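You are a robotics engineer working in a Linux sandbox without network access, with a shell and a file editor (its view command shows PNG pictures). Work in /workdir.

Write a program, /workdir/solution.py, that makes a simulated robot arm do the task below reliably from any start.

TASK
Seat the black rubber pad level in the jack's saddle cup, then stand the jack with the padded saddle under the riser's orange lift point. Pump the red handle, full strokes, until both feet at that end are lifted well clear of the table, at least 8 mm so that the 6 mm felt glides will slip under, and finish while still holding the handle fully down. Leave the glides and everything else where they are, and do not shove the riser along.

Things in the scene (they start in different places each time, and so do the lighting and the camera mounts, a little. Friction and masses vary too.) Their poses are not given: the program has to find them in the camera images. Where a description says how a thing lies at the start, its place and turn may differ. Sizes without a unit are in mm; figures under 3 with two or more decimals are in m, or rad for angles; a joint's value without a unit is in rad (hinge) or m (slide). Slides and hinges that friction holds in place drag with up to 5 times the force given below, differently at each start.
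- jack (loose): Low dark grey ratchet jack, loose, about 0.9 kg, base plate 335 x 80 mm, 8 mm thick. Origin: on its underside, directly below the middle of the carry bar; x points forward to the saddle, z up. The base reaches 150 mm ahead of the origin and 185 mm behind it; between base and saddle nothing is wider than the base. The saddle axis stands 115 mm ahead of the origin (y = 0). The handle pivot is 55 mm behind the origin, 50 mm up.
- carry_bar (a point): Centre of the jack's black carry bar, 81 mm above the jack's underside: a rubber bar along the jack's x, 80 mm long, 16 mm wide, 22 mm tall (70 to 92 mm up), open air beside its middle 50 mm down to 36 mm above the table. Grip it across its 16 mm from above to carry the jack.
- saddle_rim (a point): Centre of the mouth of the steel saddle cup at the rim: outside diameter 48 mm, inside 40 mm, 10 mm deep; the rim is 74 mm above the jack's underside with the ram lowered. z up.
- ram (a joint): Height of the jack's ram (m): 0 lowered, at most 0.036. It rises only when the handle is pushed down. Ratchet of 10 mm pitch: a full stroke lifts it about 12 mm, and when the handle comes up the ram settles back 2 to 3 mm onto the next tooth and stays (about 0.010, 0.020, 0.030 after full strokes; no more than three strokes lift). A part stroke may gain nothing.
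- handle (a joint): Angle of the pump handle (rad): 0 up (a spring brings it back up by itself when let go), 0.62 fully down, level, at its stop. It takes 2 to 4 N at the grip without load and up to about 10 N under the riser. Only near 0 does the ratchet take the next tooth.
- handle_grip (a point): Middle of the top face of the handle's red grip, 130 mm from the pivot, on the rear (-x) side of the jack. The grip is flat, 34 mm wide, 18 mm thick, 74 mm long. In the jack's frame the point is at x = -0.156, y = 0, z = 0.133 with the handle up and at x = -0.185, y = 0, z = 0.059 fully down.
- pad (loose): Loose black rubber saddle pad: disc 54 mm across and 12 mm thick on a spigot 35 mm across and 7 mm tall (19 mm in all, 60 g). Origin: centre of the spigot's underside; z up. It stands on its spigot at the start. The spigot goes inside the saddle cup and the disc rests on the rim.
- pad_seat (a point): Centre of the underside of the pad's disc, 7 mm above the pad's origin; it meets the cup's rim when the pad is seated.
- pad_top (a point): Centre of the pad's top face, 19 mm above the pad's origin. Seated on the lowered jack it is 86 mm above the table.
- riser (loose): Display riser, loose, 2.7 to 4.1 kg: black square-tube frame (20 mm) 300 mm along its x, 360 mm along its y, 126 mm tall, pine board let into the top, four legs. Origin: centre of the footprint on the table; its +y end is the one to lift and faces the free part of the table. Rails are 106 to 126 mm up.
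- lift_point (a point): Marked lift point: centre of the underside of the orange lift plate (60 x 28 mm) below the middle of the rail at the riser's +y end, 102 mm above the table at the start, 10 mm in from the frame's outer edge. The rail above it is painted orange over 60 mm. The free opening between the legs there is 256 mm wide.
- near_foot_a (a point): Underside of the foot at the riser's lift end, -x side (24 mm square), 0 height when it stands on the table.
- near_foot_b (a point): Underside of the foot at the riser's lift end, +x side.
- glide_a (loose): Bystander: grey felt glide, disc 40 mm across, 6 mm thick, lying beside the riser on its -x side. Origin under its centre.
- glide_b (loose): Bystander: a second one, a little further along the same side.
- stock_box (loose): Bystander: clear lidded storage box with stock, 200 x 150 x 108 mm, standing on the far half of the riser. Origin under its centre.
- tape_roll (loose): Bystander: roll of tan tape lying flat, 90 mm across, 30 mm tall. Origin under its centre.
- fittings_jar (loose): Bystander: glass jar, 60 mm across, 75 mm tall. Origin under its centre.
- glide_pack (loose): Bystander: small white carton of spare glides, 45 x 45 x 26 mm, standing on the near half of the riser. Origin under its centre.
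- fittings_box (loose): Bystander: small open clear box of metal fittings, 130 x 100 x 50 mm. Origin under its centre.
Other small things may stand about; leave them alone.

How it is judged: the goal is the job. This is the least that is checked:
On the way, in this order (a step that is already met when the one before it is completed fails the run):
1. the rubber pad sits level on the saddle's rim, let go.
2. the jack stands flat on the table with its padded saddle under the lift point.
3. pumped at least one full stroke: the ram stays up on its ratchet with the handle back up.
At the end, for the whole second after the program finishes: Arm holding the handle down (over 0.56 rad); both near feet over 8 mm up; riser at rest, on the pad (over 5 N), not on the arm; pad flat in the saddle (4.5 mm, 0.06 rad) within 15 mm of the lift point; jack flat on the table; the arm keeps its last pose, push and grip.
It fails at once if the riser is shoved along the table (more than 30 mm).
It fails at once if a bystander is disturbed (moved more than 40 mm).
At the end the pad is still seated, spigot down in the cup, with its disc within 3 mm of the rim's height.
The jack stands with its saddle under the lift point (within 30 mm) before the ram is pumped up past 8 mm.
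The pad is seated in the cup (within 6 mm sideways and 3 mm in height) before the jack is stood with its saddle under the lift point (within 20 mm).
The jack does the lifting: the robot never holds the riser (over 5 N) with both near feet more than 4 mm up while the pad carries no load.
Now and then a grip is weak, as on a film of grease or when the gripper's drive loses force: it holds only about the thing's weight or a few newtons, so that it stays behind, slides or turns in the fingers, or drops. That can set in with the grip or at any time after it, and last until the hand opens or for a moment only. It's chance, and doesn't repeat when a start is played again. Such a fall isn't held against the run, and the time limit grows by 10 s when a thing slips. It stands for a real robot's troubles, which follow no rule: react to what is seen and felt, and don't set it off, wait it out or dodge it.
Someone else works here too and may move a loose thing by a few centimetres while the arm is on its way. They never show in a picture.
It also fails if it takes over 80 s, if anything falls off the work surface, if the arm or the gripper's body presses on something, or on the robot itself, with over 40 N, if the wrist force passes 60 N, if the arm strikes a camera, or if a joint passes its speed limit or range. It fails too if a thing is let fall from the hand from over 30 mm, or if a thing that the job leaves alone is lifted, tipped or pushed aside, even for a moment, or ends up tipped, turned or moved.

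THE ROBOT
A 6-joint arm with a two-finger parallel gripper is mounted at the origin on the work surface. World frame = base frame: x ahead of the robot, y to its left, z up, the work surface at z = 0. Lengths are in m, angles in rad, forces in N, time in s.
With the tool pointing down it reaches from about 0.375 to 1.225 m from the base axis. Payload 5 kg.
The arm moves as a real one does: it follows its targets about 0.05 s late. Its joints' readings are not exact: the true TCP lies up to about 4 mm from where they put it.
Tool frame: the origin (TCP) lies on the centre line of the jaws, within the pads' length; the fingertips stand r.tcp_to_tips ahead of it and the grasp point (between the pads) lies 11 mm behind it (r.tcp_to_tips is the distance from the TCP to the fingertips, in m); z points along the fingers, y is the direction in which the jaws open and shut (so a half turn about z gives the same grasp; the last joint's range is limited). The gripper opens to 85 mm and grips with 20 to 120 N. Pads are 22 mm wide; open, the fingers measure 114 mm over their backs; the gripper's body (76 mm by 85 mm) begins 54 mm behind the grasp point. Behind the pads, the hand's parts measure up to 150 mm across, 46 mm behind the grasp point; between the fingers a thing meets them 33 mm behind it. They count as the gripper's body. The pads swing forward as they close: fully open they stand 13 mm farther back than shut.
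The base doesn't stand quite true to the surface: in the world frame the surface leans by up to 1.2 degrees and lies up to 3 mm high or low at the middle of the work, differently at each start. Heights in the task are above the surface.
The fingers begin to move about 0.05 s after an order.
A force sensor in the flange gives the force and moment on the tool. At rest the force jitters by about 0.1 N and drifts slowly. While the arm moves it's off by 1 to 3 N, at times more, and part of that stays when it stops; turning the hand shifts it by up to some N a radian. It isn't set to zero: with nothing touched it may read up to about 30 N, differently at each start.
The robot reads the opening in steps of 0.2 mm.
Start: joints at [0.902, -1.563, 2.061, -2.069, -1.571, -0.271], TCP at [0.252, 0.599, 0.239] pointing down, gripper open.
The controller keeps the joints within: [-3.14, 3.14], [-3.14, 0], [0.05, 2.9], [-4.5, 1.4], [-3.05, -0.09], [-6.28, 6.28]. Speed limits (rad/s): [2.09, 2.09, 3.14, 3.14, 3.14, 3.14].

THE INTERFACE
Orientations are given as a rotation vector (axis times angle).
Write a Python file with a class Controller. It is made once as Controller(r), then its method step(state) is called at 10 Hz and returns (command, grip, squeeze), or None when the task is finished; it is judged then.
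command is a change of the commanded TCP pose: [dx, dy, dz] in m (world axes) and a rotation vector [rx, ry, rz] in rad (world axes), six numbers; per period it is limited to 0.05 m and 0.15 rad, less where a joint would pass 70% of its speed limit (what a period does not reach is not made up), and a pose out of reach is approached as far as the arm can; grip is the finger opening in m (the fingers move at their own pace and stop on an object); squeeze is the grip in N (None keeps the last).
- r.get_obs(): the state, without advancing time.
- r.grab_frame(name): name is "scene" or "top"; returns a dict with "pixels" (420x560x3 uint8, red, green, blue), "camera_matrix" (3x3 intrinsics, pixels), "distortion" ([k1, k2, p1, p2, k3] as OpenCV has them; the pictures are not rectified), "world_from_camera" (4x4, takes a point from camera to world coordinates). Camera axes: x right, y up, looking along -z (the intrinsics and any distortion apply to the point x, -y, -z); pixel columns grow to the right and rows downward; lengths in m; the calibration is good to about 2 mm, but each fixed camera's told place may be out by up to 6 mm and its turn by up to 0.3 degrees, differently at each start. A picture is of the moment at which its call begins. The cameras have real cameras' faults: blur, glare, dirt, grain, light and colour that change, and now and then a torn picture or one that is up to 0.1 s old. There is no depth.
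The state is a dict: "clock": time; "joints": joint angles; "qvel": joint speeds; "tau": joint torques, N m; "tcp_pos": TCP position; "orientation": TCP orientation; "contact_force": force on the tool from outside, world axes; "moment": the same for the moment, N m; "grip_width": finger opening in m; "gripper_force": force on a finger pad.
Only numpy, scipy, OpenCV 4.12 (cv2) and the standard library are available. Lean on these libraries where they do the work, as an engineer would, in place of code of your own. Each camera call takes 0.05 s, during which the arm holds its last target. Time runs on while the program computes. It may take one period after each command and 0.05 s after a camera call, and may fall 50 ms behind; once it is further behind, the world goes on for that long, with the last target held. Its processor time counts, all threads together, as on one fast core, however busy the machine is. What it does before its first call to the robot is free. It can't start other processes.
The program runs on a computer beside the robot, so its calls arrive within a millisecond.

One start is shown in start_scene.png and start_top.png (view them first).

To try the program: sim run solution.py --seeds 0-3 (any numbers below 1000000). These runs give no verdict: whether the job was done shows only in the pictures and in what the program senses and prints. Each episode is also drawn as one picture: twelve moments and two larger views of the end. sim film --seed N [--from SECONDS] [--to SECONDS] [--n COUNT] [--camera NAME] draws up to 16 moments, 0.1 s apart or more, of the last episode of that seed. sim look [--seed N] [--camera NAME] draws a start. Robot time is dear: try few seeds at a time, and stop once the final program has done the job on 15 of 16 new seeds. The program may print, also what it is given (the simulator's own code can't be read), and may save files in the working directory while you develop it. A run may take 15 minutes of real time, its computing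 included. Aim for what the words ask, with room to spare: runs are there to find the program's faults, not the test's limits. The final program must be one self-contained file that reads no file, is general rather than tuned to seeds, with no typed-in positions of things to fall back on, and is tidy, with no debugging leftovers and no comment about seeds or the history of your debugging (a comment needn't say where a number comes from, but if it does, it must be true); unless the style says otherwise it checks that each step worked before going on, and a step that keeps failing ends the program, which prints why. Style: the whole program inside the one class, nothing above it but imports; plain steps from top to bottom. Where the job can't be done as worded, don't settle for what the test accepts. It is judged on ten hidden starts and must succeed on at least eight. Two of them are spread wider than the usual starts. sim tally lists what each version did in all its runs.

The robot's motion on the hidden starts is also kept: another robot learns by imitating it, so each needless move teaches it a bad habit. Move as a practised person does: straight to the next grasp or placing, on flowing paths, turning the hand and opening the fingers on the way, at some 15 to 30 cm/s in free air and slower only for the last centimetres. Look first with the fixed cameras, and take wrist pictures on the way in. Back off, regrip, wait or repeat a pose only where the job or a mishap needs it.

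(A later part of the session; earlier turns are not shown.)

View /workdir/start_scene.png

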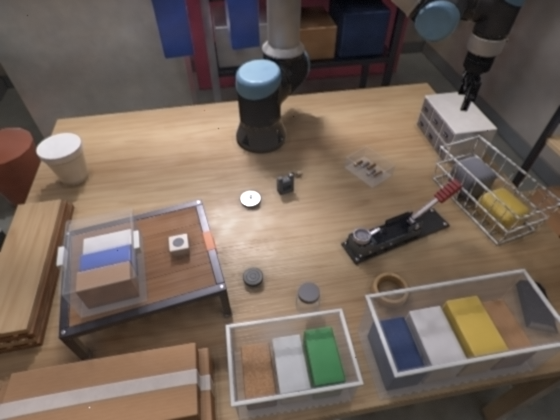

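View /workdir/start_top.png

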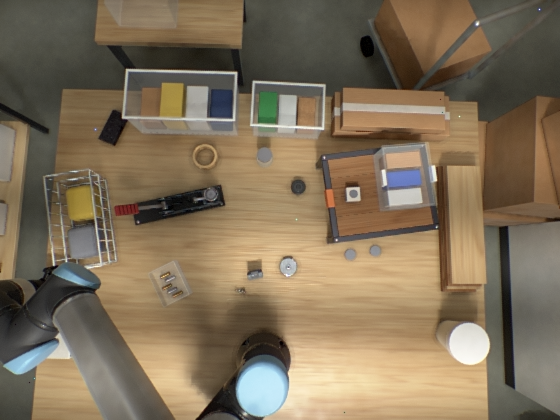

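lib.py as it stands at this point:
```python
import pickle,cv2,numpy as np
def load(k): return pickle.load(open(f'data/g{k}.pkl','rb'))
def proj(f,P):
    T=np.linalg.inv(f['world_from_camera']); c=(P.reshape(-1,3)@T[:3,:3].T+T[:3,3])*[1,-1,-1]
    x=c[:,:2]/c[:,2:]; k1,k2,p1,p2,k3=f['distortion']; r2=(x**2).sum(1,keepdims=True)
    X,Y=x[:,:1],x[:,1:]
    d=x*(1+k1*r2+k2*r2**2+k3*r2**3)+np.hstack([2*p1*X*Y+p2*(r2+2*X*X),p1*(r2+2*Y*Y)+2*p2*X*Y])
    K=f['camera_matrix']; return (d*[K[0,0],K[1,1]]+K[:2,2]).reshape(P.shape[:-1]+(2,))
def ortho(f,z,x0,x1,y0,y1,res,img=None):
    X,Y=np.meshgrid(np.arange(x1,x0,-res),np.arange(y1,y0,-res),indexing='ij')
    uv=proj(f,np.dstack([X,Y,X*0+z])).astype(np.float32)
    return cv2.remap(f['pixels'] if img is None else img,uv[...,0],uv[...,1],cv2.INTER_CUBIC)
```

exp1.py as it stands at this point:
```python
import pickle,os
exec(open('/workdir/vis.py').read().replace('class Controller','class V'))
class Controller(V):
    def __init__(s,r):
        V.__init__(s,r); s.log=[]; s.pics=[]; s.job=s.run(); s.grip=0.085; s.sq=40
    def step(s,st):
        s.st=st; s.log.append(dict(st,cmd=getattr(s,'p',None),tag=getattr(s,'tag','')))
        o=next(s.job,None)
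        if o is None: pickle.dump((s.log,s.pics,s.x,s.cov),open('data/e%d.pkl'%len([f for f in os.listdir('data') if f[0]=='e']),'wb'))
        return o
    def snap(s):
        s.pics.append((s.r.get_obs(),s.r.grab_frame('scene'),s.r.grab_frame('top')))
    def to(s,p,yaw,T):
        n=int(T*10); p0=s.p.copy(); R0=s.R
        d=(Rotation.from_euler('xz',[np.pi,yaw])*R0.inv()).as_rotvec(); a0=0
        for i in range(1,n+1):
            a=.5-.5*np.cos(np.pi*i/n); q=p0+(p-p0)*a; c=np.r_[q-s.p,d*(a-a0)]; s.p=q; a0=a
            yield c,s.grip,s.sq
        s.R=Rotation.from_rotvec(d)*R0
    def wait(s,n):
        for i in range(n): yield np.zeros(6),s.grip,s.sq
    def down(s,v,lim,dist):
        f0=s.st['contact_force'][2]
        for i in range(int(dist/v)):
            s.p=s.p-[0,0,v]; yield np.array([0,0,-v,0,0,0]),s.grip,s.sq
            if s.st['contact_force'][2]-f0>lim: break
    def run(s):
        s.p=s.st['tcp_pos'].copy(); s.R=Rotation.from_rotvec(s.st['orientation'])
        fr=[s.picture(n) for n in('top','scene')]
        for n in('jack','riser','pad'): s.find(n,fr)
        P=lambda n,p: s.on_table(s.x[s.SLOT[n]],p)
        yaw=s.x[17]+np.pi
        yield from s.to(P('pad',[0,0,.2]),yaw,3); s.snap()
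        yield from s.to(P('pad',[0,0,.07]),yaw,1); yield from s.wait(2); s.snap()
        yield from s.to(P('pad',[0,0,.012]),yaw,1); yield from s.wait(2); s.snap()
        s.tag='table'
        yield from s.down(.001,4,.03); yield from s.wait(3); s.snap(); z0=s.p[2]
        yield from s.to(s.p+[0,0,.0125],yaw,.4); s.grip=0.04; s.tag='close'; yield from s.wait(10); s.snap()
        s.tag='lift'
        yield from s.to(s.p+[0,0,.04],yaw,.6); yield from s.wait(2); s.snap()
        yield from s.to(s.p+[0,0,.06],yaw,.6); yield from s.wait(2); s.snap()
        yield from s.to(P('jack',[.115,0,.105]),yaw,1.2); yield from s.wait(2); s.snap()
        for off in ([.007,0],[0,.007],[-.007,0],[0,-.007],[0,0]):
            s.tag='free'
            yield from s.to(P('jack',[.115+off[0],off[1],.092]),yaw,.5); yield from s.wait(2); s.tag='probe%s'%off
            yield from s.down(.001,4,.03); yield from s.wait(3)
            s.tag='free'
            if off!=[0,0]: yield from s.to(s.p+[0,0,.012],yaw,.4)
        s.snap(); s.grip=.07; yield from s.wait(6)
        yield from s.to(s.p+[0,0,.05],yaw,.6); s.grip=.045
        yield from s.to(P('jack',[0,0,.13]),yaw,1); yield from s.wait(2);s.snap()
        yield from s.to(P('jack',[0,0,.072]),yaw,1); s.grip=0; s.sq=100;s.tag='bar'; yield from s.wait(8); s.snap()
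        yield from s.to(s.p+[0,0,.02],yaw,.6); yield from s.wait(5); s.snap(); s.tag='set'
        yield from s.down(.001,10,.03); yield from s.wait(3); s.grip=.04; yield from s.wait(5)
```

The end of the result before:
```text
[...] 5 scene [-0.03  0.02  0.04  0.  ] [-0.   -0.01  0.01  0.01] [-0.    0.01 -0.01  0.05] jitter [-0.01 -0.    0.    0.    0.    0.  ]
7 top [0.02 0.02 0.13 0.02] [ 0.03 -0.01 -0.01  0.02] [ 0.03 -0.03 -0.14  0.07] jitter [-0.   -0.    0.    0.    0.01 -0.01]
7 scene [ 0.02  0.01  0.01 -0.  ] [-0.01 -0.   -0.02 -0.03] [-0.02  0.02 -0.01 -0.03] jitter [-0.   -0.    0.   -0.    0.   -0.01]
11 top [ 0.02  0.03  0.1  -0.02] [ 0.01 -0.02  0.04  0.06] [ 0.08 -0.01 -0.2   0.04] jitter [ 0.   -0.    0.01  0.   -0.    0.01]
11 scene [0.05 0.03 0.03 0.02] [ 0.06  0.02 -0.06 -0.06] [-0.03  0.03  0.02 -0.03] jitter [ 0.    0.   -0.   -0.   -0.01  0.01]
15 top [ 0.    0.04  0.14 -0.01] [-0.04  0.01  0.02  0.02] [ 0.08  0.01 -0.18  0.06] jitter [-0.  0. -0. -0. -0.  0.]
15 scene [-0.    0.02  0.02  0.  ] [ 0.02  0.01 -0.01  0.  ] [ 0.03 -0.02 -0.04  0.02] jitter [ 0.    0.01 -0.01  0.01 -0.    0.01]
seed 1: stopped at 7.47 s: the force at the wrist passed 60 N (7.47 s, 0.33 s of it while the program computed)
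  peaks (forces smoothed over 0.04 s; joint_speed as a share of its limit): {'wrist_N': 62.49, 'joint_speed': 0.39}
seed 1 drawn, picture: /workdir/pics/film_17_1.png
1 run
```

```bash
cd /workdir; python3 - <<'E'
s=open('exp1.py').read()
s=s.replace("o=next(s.job,None)","o=next(s.job,None)\n        if s.log[-1]['tag'] not in ('','free'): print(s.tag,round(st['clock'],2),(s.log[-1]['cmd']*1000).round(2),((st['tcp_pos']-s.log[-1]['cmd'])*1000).round(2),st['contact_force'].round(1),st['moment'].round(3),round(st['grip_width']*1000,1),round(st['gripper_force']))")
s=s.replace("yield from s.down(.001,4,.03); yield from s.wait(3); s.snap(); z0","yield from s.down(.0004,2,.03); yield from s.wait(3); s.snap(); z0")
s=s.replace("s.down(.001,4,","s.down(.0005,2,").replace("s.down(.001,10,","s.down(.0005,5,").replace("[0,0,.012]),yaw,1)","[0,0,.006]),yaw,1)").replace("off[1],.092","off[1],.088").replace("s.p+[0,0,.02],yaw,.6","s.p+[0,0,.01],yaw,.6")
open('exp1.py','w').write(s)
E
sim run exp1.py --seeds 1
```

View /workdir/pics/film_17_1.png

```text
seed 1: ran (33.0 s, 0.3 s of it while the program computed)
  peaks (forces smoothed over 0.04 s; joint_speed as a share of its limit): {'wrist_N': 16.55, 'joint_speed': 0.39}
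  printed:
    table 6.2 [491.55 -28.02   2.56] [ 0.02 -0.    0.2 ] [  1.8 -10.9  -4.7] [-0.133  0.04  -0.141] 85.1 0
    table 6.3 [491.55 -28.02   2.16] [ 0.01 -0.    0.19] [  1.8 -11.1  -5.1] [-0.13   0.039 -0.135] 85.1 0
    table 6.4 [491.55 -28.02   1.76] [ 0.   -0.    0.18] [  1.5 -11.1  -4.8] [-0.135  0.057 -0.121] 85.1 0
    table 6.5 [491.55 -28.02   1.36] [ 0.   -0.    0.18] [  2.  -11.2  -5. ] [-0.128  0.048 -0.145] 85.1 0
    table 6.6 [491.55 -28.02   0.96] [-0.    0.    0.18] [  2.5 -10.7  -5.2] [-0.128  0.046 -0.142] 85.1 0
    table 6.7 [491.55 -28.02   0.56] [ 0.   -0.    0.18] [  2.  -11.1  -4.8] [-0.123  0.061 -0.136] 85.1 0
    table 6.8 [ 4.9155e+02 -2.8020e+01  1.6000e-01] [ 0.   -0.    0.18] [  2.2 -10.8  -5.3] [-0.131  0.047 -0.133] 85.1 0
    table 6.9 [ 4.9155e+02 -2.8020e+01 -2.4000e-01] [ 0.01 -0.    0.18] [  2.3 -10.8  -5.1] [-0.126  0.034 -0.131] 85.1 0
    table 7.0 [491.55 -28.02  -0.64] [ 0.   -0.    0.18] [  2.7 -10.7  -4.8] [-0.118  0.043 -0.138] 85.1 0
    table 7.1 [491.55 -28.02  -1.04] [ 0.   -0.01  0.18] [  2.6 -11.2  -5. ] [-0.131  0.04  -0.155] 85.1 0
    table 7.2 [491.55 -28.02  -1.44] [0.   0.   0.18] [  2.3 -11.3  -4.9] [-0.132  0.03  -0.141] 85.1 0
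    table 7.3 [491.55 -28.02  -1.84] [ 0.   -0.    0.18] [  2.1 -11.3  -5.3] [-0.123  0.042 -0.152] 85.1 0
    table 7.4 [491.55 -28.02  -2.24] [-0.   -0.    0.18] [  2.5 -11.3  -4.8] [-0.122  0.04  -0.145] 85.1 0
    table 7.5 [491.55 -28.02  -2.64] [-0.    0.    0.18] [  1.9 -10.9  -4.5] [-0.133  0.03  -0.129] 85.1 0
    table 7.6 [491.55 -28.02  -3.04] [ 0.03 -0.02  0.22] [-0.6 -9.8  4.7] [ 0.299  1.241 -0.14 ] 85.1 5
    table 7.7 [491.55 -28.02  -3.04] [ 0.08 -0.03  0.16] [-3.2 -9.3 11.3] [ 0.656  2.292 -0.136] 85.1 8
    table 7.8 [491.55 -28.02  -3.04] [ 0.08 -0.03  0.18] [-3.1 -9.3 10.3] [ 0.578  2.108 -0.134] 85.1 7
    table 7.9 [491.55 -28.02  -3.04] [ 0.07 -0.03  0.18] [-2.8 -9.4  9.6] [ 0.566  2.062 -0.137] 85.1 7
    table 8.1 [491.55 -28.02  -1.2 ] [-0.04  0.01 -0.83] [  2.  -11.1  -4.6] [-0.122  0.037 -0.131] 85.1 0
    table 8.2 [491.55 -28.02   3.21] [-0.1   0.03 -2.12] [  2.5 -10.3  -5.7] [-0.119  0.048 -0.14 ] 85.1 0
    table 8.3 [491.55 -28.02   7.63] [-0.02  0.   -2.05] [  1.9 -11.2  -4.8] [-0.131  0.052 -0.151] 85.1 0
    close 8.4 [491.55 -28.02   9.46] [ 0.09 -0.03 -0.73] [  2.5 -11.1  -5.1] [-0.138  0.05  -0.137] 85.1 0
    close 8.5 [491.55 -28.02   9.46] [ 0.12 -0.05  0.14] [  2.6 -10.9  -5.3] [-0.151  0.05  -0.153] 79.5 0
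    close 8.6 [491.55 -28.02   9.46] [ 0.02 -0.01  0.04] [  1.9 -10.7  -5.7] [-0.135  0.036 -0.141] 65.8 0
    close 8.7 [491.55 -28.02   9.46] [ 0.15 -0.07  0.13] [  0.4 -10.4  11.6] [ 0.091  0.784 -0.139] 52.5 39
    close 8.8 [491.55 -28.02   9.46] [ 0.4  -0.17  0.33] [  0.1 -10.    4.3] [ 0.104  0.618 -0.131] 52.5 40
    close 8.9 [491.55 -28.02   9.46] [ 0.33 -0.14  0.27] [  2.2 -11.1  -4. ] [-0.178 -0.071 -0.123] 52.3 43
    close 9.0 [491.55 -28.02   9.46] [ 0.1  -0.04  0.08] [  2.1 -11.1  -5.9] [-0.136  0.06  -0.125] 53.1 23
    close 9.1 [491.55 -28.02   9.46] [ 0.02 -0.01  0.02] [  2.  -11.   -5.5] [-0.162  0.024 -0.136] 53.1 20
    close 9.2 [491.55 -28.02   9.46] [ 0.02 -0.01  0.02] [  2.2 -11.   -5.6] [-0.149  0.013 -0.129] 53.1 20
    close 9.3 [491.55 -28.02   9.46] [ 0.02 -0.01  0.01] [  2.4 -11.1  -5.2] [-0.141  0.025 -0.136] 53.1 20
    lift 9.4 [491.55 -28.02   9.46] [ 0.02 -0.01  0.01] [  2.3 -11.2  -5.5] [-0.142  0.018 -0.127] 53.1 20
    lift 9.6 [491.55 -28.02  12.14] [-0.13  0.04 -1.34] [  2.3 -10.6  -5.9] [-0.124  0.056 -0.137] 53.1 20
    lift 9.7 [491.55 -28.02  19.46] [-0.22  0.07 -3.58] [  2.6 -10.8  -5.8] [-0.133  0.049 -0.128] 53.1 20
    lift 9.8 [491.55 -28.02  29.46] [-0.15  0.05 -4.76] [  1.8 -11.7  -5.1] [-0.148  0.051 -0.123] 53.1 20
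    lift 9.9 [491.55 -28.02  39.46] [-0.04  0.01 -4.62] [  1.9 -11.1  -6.2] [-0.138  0.056 -0.122] 53.1 20
    lift 10.0 [491.55 -28.02  46.79] [ 0.07 -0.02 -3.24] [  2.9 -10.8  -6.3] [-0.145  0.044 -0.136] 53.1 20
    lift 10.1 [491.55 -28.02  49.46] [ 0.16 -0.05 -0.99] [  2.7 -11.1  -6. ] [-0.148  0.04  -0.134] 53.1 20
    lift 10.2 [491.55 -28.02  49.46] [ 0.12 -0.03  0.18] [  3.1 -11.4  -5.4] [-0.136  0.029 -0.153] 53.1 20
    lift 10.3 [491.55 -28.02  49.46] [-0.01  0.01  0.03] [  2.7 -11.3  -5.9] [-0.122  0.045 -0.14 ] 53.1 20
    lift 10.5 [491.55 -28.02  53.48] [-0.2   0.07 -2.03] [  3.  -10.7  -6.1] [-0.129  0.053 -0.155] 53.1 20
    lift 10.6 [491.55 -28.02  64.46] [-0.3  0.1 -5.4] [  3.7 -11.   -7. ] [-0.134  0.049 -0.125] 53.1 20
    lift 10.7 [491.55 -28.02  79.46] [-0.18  0.06 -7.16] [  2.3 -11.2  -5.9] [-0.14   0.031 -0.145] 53.1 20
    lift 10.8 [491.55 -28.02  94.46] [-0.01  0.   -6.93] [  1.9 -10.5  -6.3] [-0.148  0.038 -0.146] 53.1 20
    lift 10.9 [491.55 -28.02 105.45] [ 0.15 -0.05 -4.83] [  2.5 -10.9  -5.3] [-0.142  0.045 -0.136] 53.1 20
    lift 11.0 [491.55 -28.02 109.46] [ 0.26 -0.09 -1.45] [  2.5 -11.6  -5.7] [-0.131  0.032 -0.149] 53.1 20
    lift 11.1 [491.55 -28.02 109.46] [ 0.17 -0.06  0.29] [  2.6 -10.8  -5.9] [-0.143  0.039 -0.147] 53.1 20
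    lift 11.2 [491.55 -28.02 109.46] [-0.01  0.01  0.05] [  2.8 -11.   -6.1] [-0.142  0.058 -0.142] 53.1 20
    lift 11.4 [490.92 -26.09 109.36] [ 0.28 -0.91  0.03] [  2.9 -11.4  -5.9] [-0.138  0.034 -0.139] 53.1 20
    lift 11.5 [489.09 -20.41 109.05] [ 0.88 -2.67  0.14] [  2.6 -11.7  -5.9] [-0.169  0.028 -0.159] 53.1 20
    lift 11.6 [486.17 -11.39 108.55] [ 1.38 -4.19  0.22] [  1.7 -11.1  -6. ] [-0.169  0.038 -0.14 ] 53.1 20
    lift 11.7 [4.8238e+02 3.7000e-01 1.0791e+02] [ 1.78 -5.4   0.28] [  1.9 -11.6  -6.6] [-0.156  0.04  -0.137] 53.1 20
    lift 11.8 [477.95  14.07 107.16] [ 2.06 -6.25  0.32] [  2.4 -11.3  -5.9] [-0.144  0.026 -0.139] 53.1 20
    lift 11.9 [473.21  28.77 106.36] [ 2.18 -6.66  0.34] [  2.2 -10.9  -4.8] [-0.14   0.029 -0.132] 53.1 20
    lift 12.0 [468.46  43.47 105.55] [ 2.16 -6.63  0.33] [  3.5 -12.5  -6.5] [-0.134  0.029 -0.142] 53.1 20
    lift 12.1 [464.04  57.17 104.8 ] [ 1.98 -6.15  0.3 ] [  3.4 -10.7  -7.2] [-0.139  0.052 -0.145] 53.1 20
    lift 12.2 [460.24  68.94 104.16] [ 1.66 -5.25  0.24] [  2.3 -10.6  -5.5] [-0.13   0.028 -0.147] 53.1 20
    lift 12.3 [457.33  77.96 103.67] [ 1.23 -3.99  0.17] [  2.9 -11.1  -4.9] [-0.099  0.042 -0.133] 53.1 20
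    lift 12.4 [455.49  83.64 103.35] [ 0.71 -2.45  0.08] [  2.6 -11.7  -5.3] [-0.09   0.04  -0.143] 53.1 20
    lift 12.5 [454.87  85.57 103.25] [ 0.15 -0.75 -0.02] [  2.2 -10.7  -5.2] [-0.108  0.046 -0.141] 53.1 20
    lift 12.6 [454.87  85.57 103.25] [-0.1   0.1  -0.05] [  2.3 -11.1  -5. ] [-0.109  0.035 -0.128] 53.1 20
    free 12.7 [454.87  85.57 103.25] [-0.06  0.04 -0.04] [  2.2 -10.9  -4.8] [-0.115  0.036 -0.122] 53.1 20
    probe[0.007, 0] 13.6 [452.55  79.02  85.73] [-0.03  0.    0.21] [  2.8 -10.9  -5.1] [-0.125  0.037 -0.138] 53.1 20
    probe[0.007, 0] 13.7 [452.55  79.02  85.23] [-0.04  0.01  0.2 ] [  2.5 -10.8  -5.8] [-0.123  0.032 -0.139] 53.1 20
    probe[0.007, 0] 13.8 [452.55  79.02  84.73] [-0.04  0.01  0.19] [  2.9 -10.7  -5.8] [-0.131  0.039 -0.143] 53.1 20
    probe[0.007, 0] 13.9 [452.55  79.02  84.23] [-0.04  0.01  0.19] [  2.5 -10.4  -5.8] [-0.128  0.046 -0.135] 53.1 20
    probe[0.007, 0] 14.0 [452.55  79.02  83.73] [0.05 0.   0.26] [  2.4 -10.3  -3.4] [-0.024  0.137 -0.151] 53.1 20
    probe[0.007, 0] 14.1 [452.55  79.02  83.23] [ 0.09 -0.    0.31] [  1.7 -10.   -2.9] [ 0.005  0.176 -0.138] 53.1 20
    probe[0.007, 0] 14.2 [452.55  79.02  83.23] [ 0.09 -0.    0.07] [  2.4 -10.1  -3. ] [-0.009  0.164 -0.157] 53.1 20
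    probe[0.007, 0] 14.3 [452.55  79.02  83.23] [ 0.1  -0.01  0.08] [  2.3 -10.3  -3.1] [-0.016  0.152 -0.15 ] 53.1 20
    free 14.4 [452.55  79.02  83.23] [ 0.09 -0.01  0.08] [  2.2 -10.2  -3.1] [-0.04   0.152 -0.153] 53.1 20
    probe[0, 0.007] 15.6 [461.33  83.59  85.65] [-0.02  0.01  0.21] [  2.1 -11.6  -6. ] [-0.141  0.039 -0.138] 53.1 20
    probe[0, 0.007] 15.7 [461.33  83.59  85.15] [-0.04  0.01  0.2 ] [  2.  -11.8  -6.2] [-0.13   0.053 -0.139] 53.1 20
    probe[0, 0.007] 15.8 [461.33  83.59  84.65] [-0.05  0.01  0.19] [  2.2 -11.1  -6.3] [-0.138  0.029 -0.124] 53.1 20
    probe[0, 0.007] 15.9 [461.33  83.59  84.15] [-0.04  0.01  0.19] [  1.8 -11.1  -6.1] [-0.142  0.053 -0.126] 53.1 20
    probe[0, 0.007] 16.0 [461.33  83.59  83.65] [-0.04  0.01  0.19] [  1.6 -11.5  -5.9] [-0.128  0.038 -0.129] 53.1 20
    probe[0, 0.007] 16.1 [461.33  83.59  83.15] [-0.04  0.01  0.19] [  1.8 -11.5  -5.4] [-0.123  0.043 -0.143] 53.1 20
    probe[0, 0.007] 16.2 [461.33  83.59  82.65] [-0.05  0.01  0.19] [  1.3 -11.4  -5.6] [-0.124  0.041 -0.119] 53.1 20
    probe[0, 0.007] 16.3 [461.33  83.59  82.15] [-0.04  0.01  0.19] [  1.7 -10.9  -5.6] [-0.136  0.044 -0.14 ] 53.1 20
    probe[0, 0.007] 16.4 [461.33  83.59  81.65] [-0.05  0.01  0.19] [  1.9 -11.5  -5.4] [-0.106  0.066 -0.122] 53.1 20
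    probe[0, 0.007] 16.5 [461.33  83.59  81.15] [-0.02  0.01  0.22] [  0.8 -10.9  -3.6] [-0.012  0.333 -0.143] 53.1 20
    probe[0, 0.007] 16.6 [461.33  83.59  81.15] [-0.03  0.02 -0.01] [  0.5 -10.6  -2.8] [ 0.018  0.446 -0.133] 53.1 20
    probe[0, 0.007] 16.7 [461.33  83.59  81.15] [-0.02  0.02  0.  ] [ -0.  -10.6  -2.8] [ 0.007  0.434 -0.144] 53.1 20
    free 16.8 [461.33  83.59  81.15] [-0.03  0.02  0.  ] [  0.3 -10.7  -3. ] [ 0.01   0.45  -0.142] 53.1 20
    probe[-0.007, 0] 18.0 [456.77  92.37  85.77] [-0.03  0.01  0.21] [  2.3 -10.5  -5.4] [-0.128  0.048 -0.132] 53.1 20
    probe[-0.007, 0] 18.1 [456.77  92.37  85.27] [-0.04  0.01  0.2 ] [  2.7 -10.8  -5.6] [-0.127  0.052 -0.13 ] 53.1 20
    probe[-0.007, 0] 18.2 [456.77  92.37  84.77] [-0.04  0.01  0.19] [  2.6 -11.2  -5.3] [-0.125  0.042 -0.138] 53.1 20
    probe[-0.007, 0] 18.3 [456.77  92.37  84.27] [-0.05  0.01  0.19] [  2.6 -11.2  -5.5] [-0.119  0.046 -0.131] 53.1 20
    probe[-0.007, 0] 18.4 [456.77  92.37  83.77] [-0.05  0.01  0.19] [  2.7 -11.4  -5.5] [-0.12   0.038 -0.133] 53.1 20
    probe[-0.007, 0] 18.5 [456.77  92.37  83.27] [-0.03 -0.    0.2 ] [  1.8 -11.5  -4.5] [-0.157  0.058 -0.126] 53.1 20
    probe[-0.007, 0] 18.6 [456.77  92.37  82.77] [ 0.04 -0.02  0.26] [  1.5 -11.3  -3.6] [-0.159  0.161 -0.126] 53.1 20
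    probe[-0.007, 0] 18.7 [456.77  92.37  82.77] [ 0.05 -0.02  0.04] [  2.1 -11.2  -3.3] [-0.158  0.189 -0.128] 53.1 20
    probe[-0.007, 0] 18.8 [456.77  92.37  82.77] [ 0.06 -0.02  0.05] [  2.  -11.7  -3.7] [-0.139  0.161 -0.138] 53.1 20
    free 18.9 [456.77  92.37  82.77] [ 0.05 -0.02  0.05] [  2.2 -11.5  -3.3] [-0.14   0.164 -0.137] 53.1 20
    probe[0, -0.007] 20.1 [447.98  87.8   85.85] [-0.02  0.    0.21] [  2.3 -11.4  -6.5] [-0.146  0.047 -0.141] 53.1 20
    probe[0, -0.007] 20.2 [447.98  87.8   85.35] [-0.04  0.01  0.2 ] [  2.3 -11.   -5.4] [-0.139  0.042 -0.139] 53.1 20
    probe[0, -0.007] 20.3 [447.98  87.8   84.85] [-0.04  0.01  0.19] [  2.1 -11.4  -6.5] [-0.132  0.043 -0.146] 53.1 20
    probe[0, -0.007] 20.4 [447.98  87.8   84.35] [-0.05  0.01  0.19] [  2.1 -11.5  -6.2] [-0.116  0.044 -0.142] 53.1 20
    probe[0, -0.007] 20.5 [447.98  87.8   83.85] [-0.05  0.01  0.19] [  2.5 -11.2  -6.1] [-0.139  0.047 -0.141] 53.1 20
    probe[0, -0.007] 20.6 [447.98  87.8   83.35] [-0.05  0.01  0.19] [  2.2 -11.3  -5.8] [-0.125  0.054 -0.134] 53.1 20
    probe[0, -0.007] 20.7 [447.98  87.8   82.85] [-0.02  0.01  0.21] [  2.2 -11.3  -2.8] [-0.039  0.166 -0.143] 53.1 20
    probe[0, -0.007] 20.8 [447.98  87.8   82.85] [ 0.06 -0.01  0.05] [  1.9 -11.8  -2.9] [-0.065  0.184 -0.141] 53.1 20
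    probe[0, -0.007] 20.9 [447.98  87.8   82.85] [ 0.07 -0.01  0.06] [  2.1 -12.   -3.1] [-0.09   0.163 -0.15 ] 53.1 20
    free 21.0 [447.98  87.8   82.85] [ 0.07 -0.01  0.06] [  1.8 -11.8  -3.1] [-0.092  0.157 -0.158] 53.1 20
    probe[0, 0] 22.2 [454.66  85.69  85.75] [-0.03  0.01  0.21] [  1.8 -11.4  -5.3] [-0.131  0.045 -0.136] 53.1 19
    probe[0, 0] 22.3 [454.66  85.69  85.25] [-0.04  0.01  0.2 ] [  2.1 -11.1  -5.4] [-0.137  0.047 -0.137] 53.1 19
    probe[0, 0] 22.4 [454.66  85.69  84.75] [-0.04  0.01  0.19] [  1.7 -10.8  -5.4] [-0.129  0.041 -0.125] 53.1 19
    probe[0, 0] 22.5 [454.66  85.69  84.25] [-0.04  0.01  0.19] [  1.8 -11.1  -5.2] [-0.128  0.037 -0.139] 53.1 19
    probe[0, 0] 22.6 [454.66  85.69  83.75] [-0.05  0.01  0.19] [  1.9 -10.6  -5. ] [-0.127  0.035 -0.13 ] 53.1 19
    probe[0, 0] 22.7 [454.66  85.69  83.25] [-0.05  0.01  0.19] [  1.9 -11.2  -5.3] [-0.124  0.034 -0.143] 53.1 19
    probe[0, 0] 22.8 [454.66  85.69  82.75] [-0.05  0.01  0.19] [  2.1 -10.7  -5.3] [-0.138  0.046 -0.131] 53.1 19
    probe[0, 0] 22.9 [454.66  85.69  82.25] [-0.04  0.01  0.2 ] [  2.8 -10.7  -4.8] [-0.113 -0.001 -0.136] 53.1 19
    probe[0, 0] 23.0 [454.66  85.69  81.75] [ 0.07 -0.01  0.27] [  2.8 -10.9  -3.5] [-0.134 -0.173 -0.135] 53.1 20
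    probe[0, 0] 23.1 [454.66  85.69  81.75] [ 0.17 -0.04  0.12] [  3.  -10.6  -3.2] [-0.131 -0.195 -0.131] 53.1 20
    probe[0, 0] 23.2 [454.66  85.69  81.75] [ 0.18 -0.04  0.13] [  3.  -10.4  -3.3] [-0.135 -0.188 -0.128] 53.1 20
    free 23.3 [454.66  85.69  81.75] [ 0.18 -0.04  0.13] [  3.  -10.3  -3.6] [-0.143 -0.188 -0.122] 53.1 20
    bar 27.0 [489.09 195.47  70.62] [-0.08 -0.01 -0.12] [  2.7 -11.4  -5.5] [-0.136  0.041 -0.135] 39.2 0
    bar 27.1 [489.09 195.47  70.62] [-0.01 -0.   -0.03] [  6.4 -12.2  -5.8] [-0.548 -1.492 -0.094] 24.2 4
    bar 27.2 [489.09 195.47  70.62] [0.51 0.03 0.43] [  0.5 -12.1   3.4] [-0.264  0.804  0.036] 14.3 97
    bar 27.3 [489.09 195.47  70.62] [0.49 0.03 0.44] [  1.4 -11.6   3.3] [-0.157  0.569  0.024] 14.3 97
    bar 27.4 [489.09 195.47  70.62] [0.5  0.03 0.44] [  1.7 -11.6   3.4] [-0.145  0.573  0.025] 14.3 97
    bar 27.5 [489.09 195.47  70.62] [0.49 0.03 0.44] [  1.1 -11.6   3.4] [-0.141  0.571  0.037] 14.3 97
    bar 27.6 [489.09 195.47  70.62] [0.49 0.03 0.43] [  1.6 -11.8   3.3] [-0.148  0.566  0.03 ] 14.3 97
    bar 27.7 [489.09 195.47  70.62] [0.5  0.03 0.44] [  1.5 -11.8   3.2] [-0.144  0.578  0.034] 14.3 97
    bar 27.9 [489.09 195.47  71.29] [ 0.24  0.01 -0.11] [  3.8 -11.4  -8. ] [-0.124 -0.147 -0.059] 14.3 97
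    bar 28.0 [489.09 195.47  73.12] [-0.56 -0.03 -1.29] [  2.  -11.4 -14.8] [ 0.015  0.082 -0.15 ] 14.1 98
    bar 28.1 [489.09 195.47  75.62] [-0.76 -0.02 -1.77] [  3.  -11.  -14.6] [-0.03   0.043 -0.152] 14.1 97
    bar 28.2 [489.09 195.47  78.12] [-0.73 -0.01 -1.74] [  2.7 -10.6 -15.2] [ 0.016  0.012 -0.153] 14.1 97
    bar 28.3 [489.09 195.47  79.95] [-0.68 -0.01 -1.39] [  2.8 -11.1 -15.1] [ 0.013  0.008 -0.144] 14.1 98
    bar 28.4 [489.09 195.47  80.62] [-0.66 -0.01 -0.83] [  2.9 -11.5 -15.1] [ 0.004  0.018 -0.153] 14.1 98
    bar 28.5 [489.09 195.47  80.62] [-0.67 -0.01 -0.54] [  2.5 -11.6 -14.7] [ 0.009  0.03  -0.146] 14.1 98
    bar 28.6 [489.09 195.47  80.62] [-0.72 -0.01 -0.59] [  2.5 -11.8 -14.7] [ 0.013  0.021 -0.148] 14.1 98
    bar 28.7 [489.09 195.47  80.62] [-0.72 -0.01 -0.6 ] [  2.5 -11.8 -15.2] [ 0.008  0.03  -0.136] 14.1 98
    bar 28.8 [489.09 195.47  80.62] [-0.72 -0.02 -0.6 ] [  2.1 -11.7 -14.8] [ 0.008  0.025 -0.148] 14.1 98
    set 28.9 [489.09 195.47  80.62] [-0.72 -0.02 -0.6 ] [  2.5 -11.3 -15. ] [ 0.011  0.035 -0.141] 14.1 98
    set 29.1 [489.09 195.47  80.12] [-0.7  -0.01 -0.35] [  2.5 -11.3 -15.3] [ 0.008  0.017 -0.153] 14.1 98
    set 29.2 [489.09 195.47  79.62] [-0.72 -0.01 -0.37] [  2.6 -11.3 -14.7] [ 0.018  0.028 -0.153] 14.1 98
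    set 29.3 [489.09 195.47  79.12] [-0.72 -0.01 -0.37] [  2.1 -11.1 -15. ] [ 0.015  0.016 -0.139] 14.1 98
    set 29.4 [489.09 195.47  78.62] [-0.72 -0.01 -0.38] [  2. -11. -15.] [ 0.007  0.021 -0.127] 14.1 98
    set 29.5 [489.09 195.47  78.12] [-0.72 -0.02 -0.37] [  2.2 -11.  -14.6] [ 0.012  0.013 -0.137] 14.1 98
    set 29.6 [489.09 195.47  77.62] [-0.72 -0.02 -0.37] [  2.5 -11.1 -14.2] [ 0.018  0.024 -0.14 ] 14.1 98
    set 29.7 [489.09 195.47  77.12] [-0.72 -0.02 -0.38] [  2.4 -11.1 -14.8] [ 0.02   0.017 -0.147] 14.1 98
    set 29.8 [489.09 195.47  76.62] [-0.72 -0.01 -0.37] [  2.1 -11.4 -14.7] [ 0.008  0.033 -0.138] 14.1 98
    set 29.9 [489.09 195.47  76.12] [-0.72 -0.01 -0.37] [  2.3 -11.2 -14.8] [ 0.005  0.008 -0.145] 14.1 98
    set 30.0 [489.09 195.47  75.62] [-0.72 -0.01 -0.37] [  2.4 -11.1 -14.9] [ 0.026  0.026 -0.132] 14.1 98
    set 30.1 [489.09 195.47  75.12] [-0.72 -0.01 -0.37] [  1.6 -11.2 -14.3] [ 0.005  0.012 -0.132] 14.1 98
    set 30.2 [489.09 195.47  74.62] [-0.72 -0.01 -0.37] [  1.9 -11.1 -14.8] [ 0.01   0.025 -0.125] 14.1 98
    set 30.3 [489.09 195.47  74.12] [-0.72 -0.02 -0.37] [  2.2 -10.8 -14.4] [ 0.014  0.019 -0.135] 14.1 98
    set 30.4 [489.09 195.47  73.62] [-0.72 -0.01 -0.36] [  2.5 -10.3 -14.8] [ 0.014  0.018 -0.13 ] 14.1 98
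    set 30.5 [489.09 195.47  73.12] [-0.72 -0.01 -0.37] [  2.5 -10.3 -14.4] [ 0.025  0.017 -0.126] 14.1 98
    set 30.6 [489.09 195.47  72.62] [-0.72 -0.01 -0.36] [  2.7 -10.2 -14.6] [ 0.033  0.016 -0.143] 14.1 98
    set 30.7 [489.09 195.47  72.12] [-0.71 -0.01 -0.36] [  2.4 -10.1 -14.4] [ 0.007  0.037 -0.137] 14.1 98
    set 30.8 [489.09 195.47  71.62] [-0.65 -0.02 -0.31] [  2.4 -11.2 -10.9] [-0.211  0.21  -0.138] 14.1 98
    set 30.9 [489.09 195.47  71.12] [-0.28 -0.02  0.02] [ -0.6 -11.5  -0.1] [-0.187  1.091 -0.131] 14.1 99
    set 31.0 [489.09 195.47  71.12] [-0.05  0.01  0.02] [ -0.2 -11.3  -0. ] [-0.169  1.097 -0.138] 14.1 99
    set 31.1 [489.09 195.47  71.12] [-0.05  0.01  0.02] [  0.5 -11.5  -0.8] [-0.152  0.956 -0.127] 14.1 99
    set 31.2 [489.09 195.47  71.12] [-0.05  0.01  0.03] [  0.4 -11.1  -0.8] [-0.156  0.95  -0.124] 14.1 99
    set 31.3 [489.09 195.47  71.12] [-0.16  0.   -0.09] [  2.7 -11.4  -4.8] [-0.139  0.034 -0.134] 20.1 0
    set 31.4 [489.09 195.47  71.12] [-0.01  0.   -0.01] [  2.4 -11.3  -5.1] [-0.124  0.052 -0.141] 35.1 0
    set 31.5 [489.09 195.47  71.12] [ 0. -0.  0.] [  2.2 -11.4  -4.8] [-0.134  0.033 -0.147] 40.0 0
    set 31.6 [489.09 195.47  71.12] [-0.  0. -0.] [  2.3 -11.4  -5.1] [-0.123  0.041 -0.158] 40.0 0
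    set 31.7 [489.09 195.47  71.12] [0. 0. 0.] [  2.3 -11.4  -4.8] [-0.129  0.038 -0.145] 40.0 0
seed 1 drawn, picture: /workdir/pics/film_18_1.png
1 run
```

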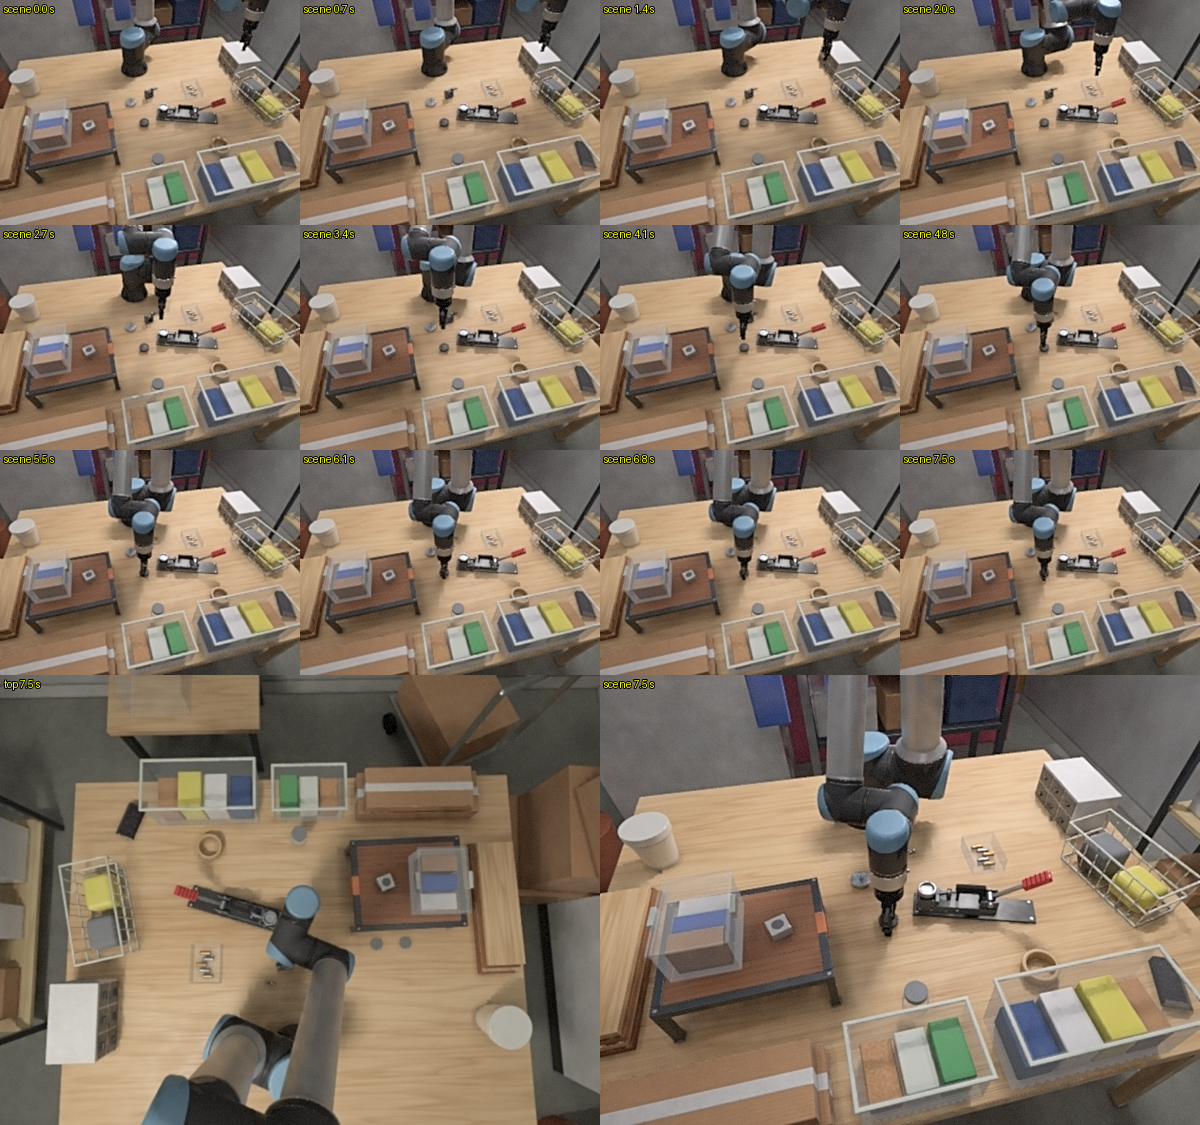

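```bash
cd /workdir; cat > t3.py <<'E'
from lib import *
log,pics,x,cov=pickle.load(open('data/e0.pkl','rb'))
print(x[:15]*1000,np.sqrt(np.diag(cov))*1000)
for ci,cam in ((1,'s'),(2,'t')):
  ims=[]
  for p in pics:
    f=p[ci]; u,v=proj(f,p[0]['tcp_pos'][None])[0].astype(int)
    im=f['pixels'][v-40:v+25,u-30:u+30,::-1]
    ims.append(cv2.resize((255*(im/255)**.7).astype(np.uint8),None,fx=7,fy=7,interpolation=cv2.INTER_CUBIC))
  ims+=[ims[0]*0]*(12-len(ims))
  cv2.imwrite(f'z{cam}.png',np.vstack([np.hstack(ims[i:i+4]) for i in (0,4,8)]))
E
python3 t3.py
```

View /workdir/zs.png

```text
[  0.19976357  -2.94412498   2.31128934  -1.60562118  -1.47501985
  -1.94233266  -0.16695668   3.12499545   3.36094341   1.11244355
   1.50665637   1.09670809  -4.16738823 -12.30487822   7.24400947] [ 2.67665957  2.69905688  2.09704653  1.78994314  1.82204223  1.65888092
  2.65489805  2.68732274  2.14008328  1.86030685  1.84702477  1.64859104
  2.01076756  2.26810559  2.3329314   2.93498883  2.98014623  2.26933062
  2.89311872  2.90992021  1.69715404  2.91060981  2.94412418 72.34105985]
```

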